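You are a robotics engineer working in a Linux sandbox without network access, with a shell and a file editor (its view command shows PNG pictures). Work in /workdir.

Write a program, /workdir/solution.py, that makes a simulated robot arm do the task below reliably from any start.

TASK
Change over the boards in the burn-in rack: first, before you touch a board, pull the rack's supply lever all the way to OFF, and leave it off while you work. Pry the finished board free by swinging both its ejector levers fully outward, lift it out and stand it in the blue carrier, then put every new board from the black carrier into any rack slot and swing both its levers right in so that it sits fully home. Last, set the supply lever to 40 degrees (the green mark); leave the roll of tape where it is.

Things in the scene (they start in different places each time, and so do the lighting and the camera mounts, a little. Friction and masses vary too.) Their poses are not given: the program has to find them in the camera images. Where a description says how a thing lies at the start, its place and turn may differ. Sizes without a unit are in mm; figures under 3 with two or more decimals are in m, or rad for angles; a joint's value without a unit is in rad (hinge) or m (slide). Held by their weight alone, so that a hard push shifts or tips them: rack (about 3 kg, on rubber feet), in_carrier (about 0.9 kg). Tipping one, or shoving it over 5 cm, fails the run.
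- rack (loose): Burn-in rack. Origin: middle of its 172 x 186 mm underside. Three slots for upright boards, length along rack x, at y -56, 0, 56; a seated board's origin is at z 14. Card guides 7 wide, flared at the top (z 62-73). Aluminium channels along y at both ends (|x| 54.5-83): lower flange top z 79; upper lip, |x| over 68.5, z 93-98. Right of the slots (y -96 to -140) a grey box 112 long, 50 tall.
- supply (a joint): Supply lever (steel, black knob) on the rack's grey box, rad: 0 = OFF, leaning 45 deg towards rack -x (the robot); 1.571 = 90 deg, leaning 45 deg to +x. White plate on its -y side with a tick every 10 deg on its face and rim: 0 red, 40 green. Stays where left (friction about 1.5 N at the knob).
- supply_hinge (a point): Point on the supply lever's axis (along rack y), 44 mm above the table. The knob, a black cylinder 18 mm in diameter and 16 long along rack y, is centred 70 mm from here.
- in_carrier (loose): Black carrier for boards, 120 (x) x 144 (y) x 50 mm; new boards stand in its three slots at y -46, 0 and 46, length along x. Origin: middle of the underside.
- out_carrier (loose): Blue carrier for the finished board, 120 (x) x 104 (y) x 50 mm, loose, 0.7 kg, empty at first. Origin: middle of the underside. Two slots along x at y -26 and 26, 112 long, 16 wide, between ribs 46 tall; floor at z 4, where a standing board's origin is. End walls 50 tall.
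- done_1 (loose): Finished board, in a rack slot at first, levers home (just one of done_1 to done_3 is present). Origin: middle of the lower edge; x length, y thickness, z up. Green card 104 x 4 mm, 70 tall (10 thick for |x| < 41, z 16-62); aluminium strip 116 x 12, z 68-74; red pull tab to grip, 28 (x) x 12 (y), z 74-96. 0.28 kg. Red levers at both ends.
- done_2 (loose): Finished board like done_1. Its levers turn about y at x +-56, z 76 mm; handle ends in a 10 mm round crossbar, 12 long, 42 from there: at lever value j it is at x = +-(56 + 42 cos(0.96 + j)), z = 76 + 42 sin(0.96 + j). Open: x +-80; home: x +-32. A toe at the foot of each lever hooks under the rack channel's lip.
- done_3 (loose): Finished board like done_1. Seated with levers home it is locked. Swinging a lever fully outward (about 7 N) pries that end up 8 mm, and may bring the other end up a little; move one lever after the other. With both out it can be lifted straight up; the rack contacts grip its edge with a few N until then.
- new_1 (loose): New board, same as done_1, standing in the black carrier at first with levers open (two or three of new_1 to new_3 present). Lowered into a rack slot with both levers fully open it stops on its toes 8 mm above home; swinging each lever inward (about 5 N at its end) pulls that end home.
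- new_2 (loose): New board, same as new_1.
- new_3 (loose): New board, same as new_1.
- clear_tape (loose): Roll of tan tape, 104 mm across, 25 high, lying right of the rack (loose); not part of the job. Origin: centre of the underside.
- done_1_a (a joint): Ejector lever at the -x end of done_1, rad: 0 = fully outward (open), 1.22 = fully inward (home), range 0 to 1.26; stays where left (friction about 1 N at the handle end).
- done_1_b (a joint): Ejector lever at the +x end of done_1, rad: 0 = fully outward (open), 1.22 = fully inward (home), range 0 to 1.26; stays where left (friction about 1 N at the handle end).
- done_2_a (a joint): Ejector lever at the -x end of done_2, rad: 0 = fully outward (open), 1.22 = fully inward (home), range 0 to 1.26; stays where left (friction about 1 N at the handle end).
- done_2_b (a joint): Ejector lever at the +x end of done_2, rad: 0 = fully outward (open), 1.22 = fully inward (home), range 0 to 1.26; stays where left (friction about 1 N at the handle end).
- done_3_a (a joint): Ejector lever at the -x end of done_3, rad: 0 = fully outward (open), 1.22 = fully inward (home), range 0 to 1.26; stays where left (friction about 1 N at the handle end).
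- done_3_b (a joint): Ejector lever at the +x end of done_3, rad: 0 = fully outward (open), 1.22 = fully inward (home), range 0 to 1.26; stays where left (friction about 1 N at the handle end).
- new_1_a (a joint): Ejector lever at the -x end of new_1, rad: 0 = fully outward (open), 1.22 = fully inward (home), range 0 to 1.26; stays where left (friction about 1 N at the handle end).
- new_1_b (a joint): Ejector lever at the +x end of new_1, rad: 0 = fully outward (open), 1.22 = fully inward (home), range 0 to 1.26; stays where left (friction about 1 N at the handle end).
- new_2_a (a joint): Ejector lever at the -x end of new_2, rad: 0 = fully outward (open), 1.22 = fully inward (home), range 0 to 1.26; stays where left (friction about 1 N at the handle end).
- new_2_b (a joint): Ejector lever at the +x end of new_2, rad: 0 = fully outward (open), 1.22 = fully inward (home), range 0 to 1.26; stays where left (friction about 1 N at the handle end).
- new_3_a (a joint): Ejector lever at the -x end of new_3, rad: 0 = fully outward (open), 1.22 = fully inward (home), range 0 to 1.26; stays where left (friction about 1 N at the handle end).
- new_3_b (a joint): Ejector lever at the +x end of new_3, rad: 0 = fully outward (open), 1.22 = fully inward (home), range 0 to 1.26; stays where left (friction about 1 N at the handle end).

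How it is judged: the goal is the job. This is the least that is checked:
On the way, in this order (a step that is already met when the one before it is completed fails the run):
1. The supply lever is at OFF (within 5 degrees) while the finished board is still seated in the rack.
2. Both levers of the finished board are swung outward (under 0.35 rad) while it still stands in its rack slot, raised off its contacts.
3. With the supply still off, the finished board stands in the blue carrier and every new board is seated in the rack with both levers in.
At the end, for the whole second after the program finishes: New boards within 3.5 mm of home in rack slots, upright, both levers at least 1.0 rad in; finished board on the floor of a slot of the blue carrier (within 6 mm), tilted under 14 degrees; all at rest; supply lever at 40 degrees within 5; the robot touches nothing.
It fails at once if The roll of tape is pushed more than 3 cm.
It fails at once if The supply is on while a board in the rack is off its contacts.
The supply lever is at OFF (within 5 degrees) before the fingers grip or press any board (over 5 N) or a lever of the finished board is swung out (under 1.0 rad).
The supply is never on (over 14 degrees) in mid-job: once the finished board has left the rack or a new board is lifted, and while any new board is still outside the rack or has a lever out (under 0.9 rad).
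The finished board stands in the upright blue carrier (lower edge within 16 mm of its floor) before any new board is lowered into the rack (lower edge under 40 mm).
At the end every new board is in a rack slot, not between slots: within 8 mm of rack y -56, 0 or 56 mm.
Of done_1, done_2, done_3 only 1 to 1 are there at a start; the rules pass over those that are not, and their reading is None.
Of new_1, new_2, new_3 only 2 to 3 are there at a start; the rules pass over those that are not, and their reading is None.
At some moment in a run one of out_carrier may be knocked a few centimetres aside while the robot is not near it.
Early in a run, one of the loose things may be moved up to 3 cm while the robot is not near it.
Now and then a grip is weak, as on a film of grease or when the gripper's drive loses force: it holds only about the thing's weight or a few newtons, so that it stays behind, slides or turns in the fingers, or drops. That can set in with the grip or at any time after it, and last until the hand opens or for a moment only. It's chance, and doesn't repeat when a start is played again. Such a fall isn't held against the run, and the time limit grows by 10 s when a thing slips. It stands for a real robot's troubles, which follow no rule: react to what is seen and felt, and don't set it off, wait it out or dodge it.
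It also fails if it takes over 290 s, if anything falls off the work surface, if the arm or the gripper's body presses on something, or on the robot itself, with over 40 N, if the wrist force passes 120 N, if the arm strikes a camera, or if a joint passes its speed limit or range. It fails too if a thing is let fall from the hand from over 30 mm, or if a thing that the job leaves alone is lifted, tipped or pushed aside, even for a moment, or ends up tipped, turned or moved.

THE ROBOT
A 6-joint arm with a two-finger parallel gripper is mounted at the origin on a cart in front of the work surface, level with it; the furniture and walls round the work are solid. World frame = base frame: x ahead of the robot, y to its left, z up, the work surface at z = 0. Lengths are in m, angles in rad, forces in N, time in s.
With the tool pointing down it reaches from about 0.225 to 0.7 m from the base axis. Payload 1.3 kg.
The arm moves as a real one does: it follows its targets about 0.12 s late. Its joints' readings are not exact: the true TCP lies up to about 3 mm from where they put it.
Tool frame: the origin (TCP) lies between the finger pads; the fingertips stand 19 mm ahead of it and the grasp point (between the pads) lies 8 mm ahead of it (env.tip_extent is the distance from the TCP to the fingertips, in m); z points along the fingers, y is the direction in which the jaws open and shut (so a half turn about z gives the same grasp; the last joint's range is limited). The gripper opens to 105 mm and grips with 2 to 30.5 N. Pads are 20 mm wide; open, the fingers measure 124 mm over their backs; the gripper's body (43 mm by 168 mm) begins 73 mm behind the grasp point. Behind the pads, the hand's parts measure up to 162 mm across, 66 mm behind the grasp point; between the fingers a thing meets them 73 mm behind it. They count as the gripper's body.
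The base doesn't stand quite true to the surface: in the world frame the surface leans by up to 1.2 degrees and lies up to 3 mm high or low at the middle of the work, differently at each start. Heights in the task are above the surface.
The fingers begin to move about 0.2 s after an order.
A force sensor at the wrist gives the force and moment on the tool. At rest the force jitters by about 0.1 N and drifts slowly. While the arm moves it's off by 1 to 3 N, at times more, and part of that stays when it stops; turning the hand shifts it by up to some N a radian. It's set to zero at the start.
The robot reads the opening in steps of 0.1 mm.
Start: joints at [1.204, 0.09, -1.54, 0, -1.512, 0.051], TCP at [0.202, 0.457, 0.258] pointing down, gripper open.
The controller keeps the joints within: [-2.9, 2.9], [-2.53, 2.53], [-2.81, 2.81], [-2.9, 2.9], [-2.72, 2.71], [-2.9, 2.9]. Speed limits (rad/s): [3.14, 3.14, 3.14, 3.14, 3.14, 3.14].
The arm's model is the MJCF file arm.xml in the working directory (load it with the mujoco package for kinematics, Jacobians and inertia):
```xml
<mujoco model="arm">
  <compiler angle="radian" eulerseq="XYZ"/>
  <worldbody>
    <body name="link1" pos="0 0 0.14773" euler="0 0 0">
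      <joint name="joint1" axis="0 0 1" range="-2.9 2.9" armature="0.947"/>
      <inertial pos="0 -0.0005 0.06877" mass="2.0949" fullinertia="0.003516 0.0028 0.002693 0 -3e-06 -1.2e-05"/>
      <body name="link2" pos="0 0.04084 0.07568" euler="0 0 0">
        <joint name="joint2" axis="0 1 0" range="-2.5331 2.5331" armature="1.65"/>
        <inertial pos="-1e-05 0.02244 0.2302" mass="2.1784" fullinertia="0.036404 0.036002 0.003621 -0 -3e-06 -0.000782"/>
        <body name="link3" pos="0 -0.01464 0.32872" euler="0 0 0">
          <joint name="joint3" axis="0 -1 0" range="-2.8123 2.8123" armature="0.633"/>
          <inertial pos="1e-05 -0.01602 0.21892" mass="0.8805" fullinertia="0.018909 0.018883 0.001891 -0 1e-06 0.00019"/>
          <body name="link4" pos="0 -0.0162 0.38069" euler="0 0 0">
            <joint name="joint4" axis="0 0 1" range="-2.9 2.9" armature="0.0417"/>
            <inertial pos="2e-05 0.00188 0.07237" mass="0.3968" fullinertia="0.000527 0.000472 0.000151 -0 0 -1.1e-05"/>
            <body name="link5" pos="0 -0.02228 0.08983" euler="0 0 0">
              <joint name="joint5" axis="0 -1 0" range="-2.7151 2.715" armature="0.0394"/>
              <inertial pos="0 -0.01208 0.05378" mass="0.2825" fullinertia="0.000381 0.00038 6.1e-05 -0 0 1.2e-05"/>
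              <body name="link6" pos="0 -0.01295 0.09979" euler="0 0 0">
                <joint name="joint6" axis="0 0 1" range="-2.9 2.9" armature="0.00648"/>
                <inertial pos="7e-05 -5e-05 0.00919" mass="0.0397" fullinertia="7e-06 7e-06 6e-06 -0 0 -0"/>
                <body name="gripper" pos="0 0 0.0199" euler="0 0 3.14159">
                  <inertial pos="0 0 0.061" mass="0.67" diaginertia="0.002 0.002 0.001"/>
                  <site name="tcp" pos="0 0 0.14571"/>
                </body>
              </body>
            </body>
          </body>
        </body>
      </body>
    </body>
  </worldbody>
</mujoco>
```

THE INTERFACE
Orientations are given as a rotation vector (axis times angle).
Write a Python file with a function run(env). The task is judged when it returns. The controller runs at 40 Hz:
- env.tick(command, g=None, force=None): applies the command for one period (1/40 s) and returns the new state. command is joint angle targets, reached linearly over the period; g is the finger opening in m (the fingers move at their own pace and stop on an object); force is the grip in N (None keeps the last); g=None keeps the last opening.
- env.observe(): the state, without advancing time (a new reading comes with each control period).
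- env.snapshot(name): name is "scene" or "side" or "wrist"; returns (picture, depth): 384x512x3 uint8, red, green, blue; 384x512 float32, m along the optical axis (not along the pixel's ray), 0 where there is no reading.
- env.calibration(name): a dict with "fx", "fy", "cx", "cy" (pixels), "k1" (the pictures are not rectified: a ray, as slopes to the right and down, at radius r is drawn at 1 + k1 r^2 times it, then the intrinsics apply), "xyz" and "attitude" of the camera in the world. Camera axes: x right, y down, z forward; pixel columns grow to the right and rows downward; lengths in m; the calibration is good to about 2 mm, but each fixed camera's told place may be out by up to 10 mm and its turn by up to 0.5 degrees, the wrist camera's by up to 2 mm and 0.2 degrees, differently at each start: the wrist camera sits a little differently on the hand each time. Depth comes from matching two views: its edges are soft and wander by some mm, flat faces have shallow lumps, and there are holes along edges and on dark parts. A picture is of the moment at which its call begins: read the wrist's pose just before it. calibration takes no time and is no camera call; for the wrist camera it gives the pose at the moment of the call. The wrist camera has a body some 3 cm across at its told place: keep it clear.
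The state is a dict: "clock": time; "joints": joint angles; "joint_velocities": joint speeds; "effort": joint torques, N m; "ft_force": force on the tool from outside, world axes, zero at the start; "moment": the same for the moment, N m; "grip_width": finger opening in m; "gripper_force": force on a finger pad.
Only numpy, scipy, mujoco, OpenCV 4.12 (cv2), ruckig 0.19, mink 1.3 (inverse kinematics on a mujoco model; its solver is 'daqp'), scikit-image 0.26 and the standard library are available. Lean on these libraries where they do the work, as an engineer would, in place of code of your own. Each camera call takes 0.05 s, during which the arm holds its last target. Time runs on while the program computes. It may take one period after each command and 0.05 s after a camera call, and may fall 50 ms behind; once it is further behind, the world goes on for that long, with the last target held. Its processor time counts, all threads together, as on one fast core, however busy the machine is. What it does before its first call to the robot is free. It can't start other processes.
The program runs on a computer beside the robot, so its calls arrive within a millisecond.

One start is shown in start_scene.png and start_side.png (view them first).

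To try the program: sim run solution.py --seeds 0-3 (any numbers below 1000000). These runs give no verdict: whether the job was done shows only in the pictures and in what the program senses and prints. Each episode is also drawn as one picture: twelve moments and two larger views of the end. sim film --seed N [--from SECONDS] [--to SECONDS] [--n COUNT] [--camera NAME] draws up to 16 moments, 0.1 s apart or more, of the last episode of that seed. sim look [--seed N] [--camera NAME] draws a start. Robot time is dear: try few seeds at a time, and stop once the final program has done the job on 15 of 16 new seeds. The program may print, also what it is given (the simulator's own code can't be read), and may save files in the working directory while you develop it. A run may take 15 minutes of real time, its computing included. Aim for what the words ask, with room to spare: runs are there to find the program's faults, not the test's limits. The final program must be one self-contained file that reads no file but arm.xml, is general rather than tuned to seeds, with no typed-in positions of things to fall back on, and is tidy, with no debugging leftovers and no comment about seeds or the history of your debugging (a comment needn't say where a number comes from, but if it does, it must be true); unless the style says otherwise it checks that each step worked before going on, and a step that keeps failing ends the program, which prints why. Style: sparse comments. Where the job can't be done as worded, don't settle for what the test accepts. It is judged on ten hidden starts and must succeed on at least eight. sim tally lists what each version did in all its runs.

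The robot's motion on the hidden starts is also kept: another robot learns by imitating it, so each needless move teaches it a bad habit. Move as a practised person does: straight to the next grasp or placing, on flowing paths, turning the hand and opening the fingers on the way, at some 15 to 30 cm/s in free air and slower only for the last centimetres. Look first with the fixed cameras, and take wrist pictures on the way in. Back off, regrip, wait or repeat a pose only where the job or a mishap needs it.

View /workdir/start_scene.png

View /workdir/start_side.png

```bash
cd /workdir; ls -la; sim --help; nproc; python -V; pip list 2>/dev/null
```

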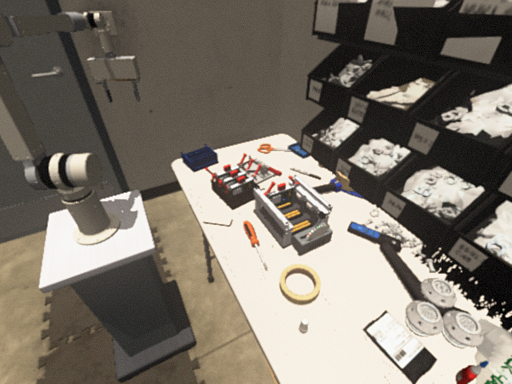

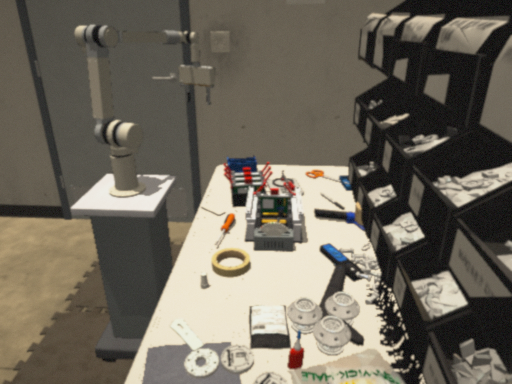

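```text
total 688
drwxr-xr-x  3 agent agent   4096 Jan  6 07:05 .
drwxr-xr-x 23 root  root    4096 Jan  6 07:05 ..
-rw-r--r--  1 agent agent   2062 Jan  1  1970 arm.xml
drwxr-xr-x  2 agent agent   4096 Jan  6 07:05 pics
-rw-r--r--  1 agent agent 360234 Jan  1  1970 start_scene.png
-rw-r--r--  1 agent agent 325876 Jan  1  1970 start_side.png
usage: sim [-h] {run,look,film,tally} ...

positional arguments:
  {run,look,film,tally}

options:
  -h, --help            show this help message and exit
4
Python 3.13.15
```

```bash
cd /workdir; sim run --help; sim look --help; sim film --help; sim tally --help; ls pics; sim look --seed 0 --camera wrist; sim look --seed 1; ls pics
```

```text
usage: sim run [-h] [--seeds SEEDS] [--film] program

positional arguments:
  program

options:
  -h, --help     show this help message and exit
  --seeds SEEDS
  --film
usage: sim look [-h] [--seed SEED] [--camera CAMERA]

options:
  -h, --help       show this help message and exit
  --seed SEED
  --camera CAMERA
usage: sim film [-h] [--seed SEED] [--from START] [--to STOP] [--n N]
                [--camera CAMERA]

options:
  -h, --help       show this help message and exit
  --seed SEED
  --from START
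  --to STOP
  --n N
  --camera CAMERA
usage: sim tally [-h] [program]

positional arguments:
  program

options:
  -h, --help  show this help message and exit
picture: /workdir/pics/look_1.png
picture: /workdir/pics/look_2.png
look_1.png
look_2.png
```

View /workdir/pics/look_1.png

View /workdir/pics/look_2.png

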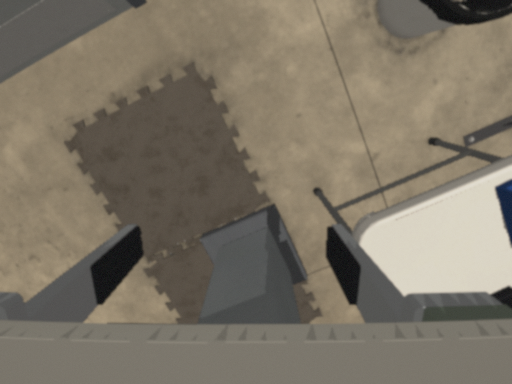

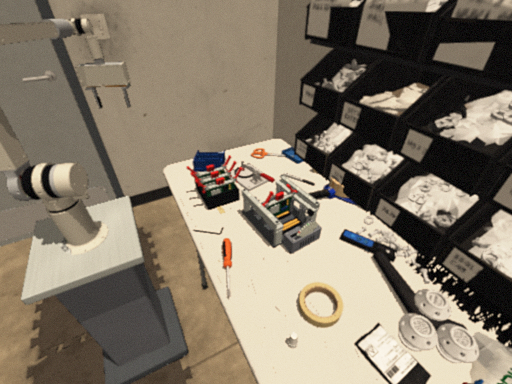

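```bash
cd /workdir; mkdir -p dev data; cat > dev/grab.py <<'E'
import numpy as np, pickle, time, os, mujoco
def run(env):
    s=env.observe(); print(s); print([a for a in dir(env) if not a.startswith('_')], env.tip_extent)
    d={}
    for n in ('scene','side','wrist'):
        c=env.calibration(n); print(n,c)
        d[n]=(c,)+tuple(env.snapshot(n))
    d['s']=s
    k=len([f for f in os.listdir('data') if f.startswith('g')])
    pickle.dump(d,open(f'data/g{time.time_ns()}.pkl','wb'))
E
sim run dev/grab.py --seeds 0-3; ls -la data
```

```text
seed 0: ran (1.45 s)
  peaks (forces smoothed over 0.04 s; joint_speed as a share of its limit): {'wrist_N': 0.04, 'joint_speed': 0.0}
  printed:
    {'clock': 0.0, 'joints': array([ 1.20448228e+00,  9.09340010e-02, -1.54183936e+00,  1.26125349e-04,
           -1.51149478e+00,  5.04472505e-02]), 'joint_velocities': array([ 0.00074098, -0.000739  , -0.00152163, -0.001089  , -0.00112034,
           -0.00011904]), 'effort': array([-2.85406740e-02, -1.19131027e+01,  8.22315495e+00, -3.41123071e-01,
           -1.88465572e-02,  1.41834807e-03]), 'ft_force': array([0., 0., 0.]), 'moment': array([-4.05936164e-05, -5.71165152e-04,  3.45503740e-04]), 'gripper_force': 0.0, 'grip_width': 0.10504000000000001}
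    ['MotionError', 'calibration', 'observe', 'snapshot', 'tick', 'tip_extent'] 0.019
    scene {'fx': 259.0198097140303, 'fy': 259.0198097140303, 'cx': 254.69020723056212, 'cy': 192.51382301341562, 'k1': -0.02022680400939618, 'xyz': array([ 0.20439642, -0.76260418,  0.59665087]), 'attitude': array([-2.1661133 ,  0.54927701, -0.22414564])}
    side {'fx': 395.8968888573028, 'fy': 395.8968888573028, 'cx': 254.7925740065224, 'cy': 188.61134990726552, 'k1': -0.012666516543720575, 'xyz': array([ 0.55765343, -1.36433998,  0.5901689 ]), 'attitude': array([-1.96610285, -0.0201027 ,  0.04734735])}
    wrist {'fx': 271.90734396917225, 'fy': 271.90734396917225, 'cx': 258.34413274478743, 'cy': 190.82333532235586, 'k1': -0.03682389483156497, 'xyz': array([0.24085706, 0.51002721, 0.38132795]), 'attitude': array([ 2.8289657 , -0.59947517, -0.07717965])}
seed 1: ran (1.45 s)
  peaks (forces smoothed over 0.04 s; joint_speed as a share of its limit): {'wrist_N': 0.02, 'joint_speed': 0.0}
  printed:
    {'clock': 0.0, 'joints': array([ 1.20451608e+00,  9.09550600e-02, -1.54188181e+00,  1.06655695e-04,
           -1.51149480e+00,  5.05121100e-02]), 'joint_velocities': array([-3.50982663e-05,  4.19266512e-04, -5.58005761e-04, -4.03958507e-04,
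            2.37981462e-03,  1.60210135e-03]), 'effort': array([-1.51411375e-01, -9.19301692e+00,  8.25652250e+00, -3.55297813e-01,
            9.69412226e-03,  3.38208801e-03]), 'ft_force': array([0., 0., 0.]), 'moment': array([0.00662013, 0.00441316, 0.00249454]), 'gripper_force': 0.0, 'grip_width': 0.10504000000000001}
    ['MotionError', 'calibration', 'observe', 'snapshot', 'tick', 'tip_extent'] 0.019
    scene {'fx': 259.0198097140303, 'fy': 259.0198097140303, 'cx': 254.69020723056212, 'cy': 192.51382301341562, 'k1': -0.02022680400939618, 'xyz': array([ 0.23206145, -0.73571305,  0.60470914]), 'attitude': array([-2.18377441,  0.54836294, -0.2425772 ])}
    side {'fx': 395.8968888573028, 'fy': 395.8968888573028, 'cx': 254.7925740065224, 'cy': 188.61134990726552, 'k1': -0.012666516543720575, 'xyz': array([ 0.58549763, -1.35243346,  0.62471902]), 'attitude': array([-2.012673  , -0.03442351,  0.06252036])}
    wrist {'fx': 271.90734396917225, 'fy': 271.90734396917225, 'cx': 258.34413274478743, 'cy': 190.82333532235586, 'k1': -0.03682389483156497, 'xyz': array([0.24085023, 0.51002754, 0.38132525]), 'attitude': array([ 2.82895545, -0.5994598 , -0.07718816])}
seed 2: ran (1.45 s)
  peaks (forces smoothed over 0.04 s; joint_speed as a share of its limit): {'wrist_N': 0.03, 'joint_speed': 0.0}
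  printed:
    {'clock': 0.0, 'joints': array([ 1.20453743e+00,  9.09658158e-02, -1.53979681e+00,  1.22714596e-04,
           -1.51151435e+00,  5.05319092e-02]), 'joint_velocities': array([-0.00067762, -0.00070744,  0.00215621,  0.00015551,  0.00114476,
           -0.00114869]), 'effort': array([ 5.37483878e-04, -9.41204257e+00,  1.01426729e+01, -3.37645373e-01,
           -2.10485252e-02, -2.60449678e-03]), 'ft_force': array([0., 0., 0.]), 'moment': array([-0.00010163,  0.00096176,  0.00072526]), 'gripper_force': 0.0, 'grip_width': 0.10504000000000001}
    ['MotionError', 'calibration', 'observe', 'snapshot', 'tick', 'tip_extent'] 0.019
    scene {'fx': 259.0198097140303, 'fy': 259.0198097140303, 'cx': 254.69020723056212, 'cy': 192.51382301341562, 'k1': -0.02022680400939618, 'xyz': array([ 0.1961269 , -0.76132901,  0.59514483]), 'attitude': array([-2.17952462,  0.52471457, -0.25610625])}
    side {'fx': 395.8968888573028, 'fy': 395.8968888573028, 'cx': 254.7925740065224, 'cy': 188.61134990726552, 'k1': -0.012666516543720575, 'xyz': array([ 0.57917601, -1.36419592,  0.6033069 ]), 'attitude': array([-1.96108537, -0.03547983,  0.03632396])}
    wrist {'fx': 271.90734396917225, 'fy': 271.90734396917225, 'cx': 258.34413274478743, 'cy': 190.82333532235586, 'k1': -0.03682389483156497, 'xyz': array([0.24098681, 0.51035905, 0.38245535]), 'attitude': array([ 2.83101807, -0.59989364, -0.07674533])}
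seed 3: ran (1.45 s)
  peaks (forces smoothed over 0.04 s; joint_speed as a share of its limit): {'wrist_N': 0.03, 'joint_speed': 0.0}
  printed:
    {'clock': 0.0, 'joints': array([ 1.20450078e+00,  9.09538292e-02, -1.54188102e+00,  1.11062328e-04,
           -1.51145408e+00,  5.04993179e-02]), 'joint_velocities': array([-0.00074311,  0.00056306,  0.00080848,  0.00051057, -0.00167477,
           -0.00069071]), 'effort': array([ 1.66064080e-01, -1.19511561e+01,  8.21687983e+00, -3.09320040e-01,
           -1.82571644e-02, -5.53521089e-04]), 'ft_force': array([0., 0., 0.]), 'moment': array([-0.00521166,  0.00081629,  0.00397298]), 'gripper_force': 0.0, 'grip_width': 0.10504000000000001}
    ['MotionError', 'calibration', 'observe', 'snapshot', 'tick', 'tip_extent'] 0.019
    scene {'fx': 259.0198097140303, 'fy': 259.0198097140303, 'cx': 254.69020723056212, 'cy': 192.51382301341562, 'k1': -0.02022680400939618, 'xyz': array([ 0.19712021, -0.74389662,  0.59791703]), 'attitude': array([-2.18482601,  0.46290403, -0.28164364])}
    side {'fx': 395.8968888573028, 'fy': 395.8968888573028, 'cx': 254.7925740065224, 'cy': 188.61134990726552, 'k1': -0.012666516543720575, 'xyz': array([ 0.54480628, -1.35990728,  0.60931444]), 'attitude': array([-1.99258775, -0.07058917, -0.01986122])}
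    wrist {'fx': 271.90734396917225, 'fy': 271.90734396917225, 'cx': 258.34413274478743, 'cy': 190.82333532235586, 'k1': -0.03682389483156497, 'xyz': array([0.24086653, 0.51002277, 0.38132947]), 'attitude': array([ 2.82896113, -0.59949864, -0.07716808])}
4 run
total 16152
drwxr-xr-x 2 agent agent    4096 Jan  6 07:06 .
drwxr-xr-x 5 agent agent    4096 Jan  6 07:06 ..
-rw-r--r-- 1 agent agent 4130283 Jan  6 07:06 g1799219195542919361.pkl
-rw-r--r-- 1 agent agent 4130283 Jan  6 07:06 g1799219195953933822.pkl
-rw-r--r-- 1 agent agent 4130283 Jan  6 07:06 g1799219197663072912.pkl
-rw-r--r-- 1 agent agent 4130283 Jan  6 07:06 g1799219197802339416.pkl
```

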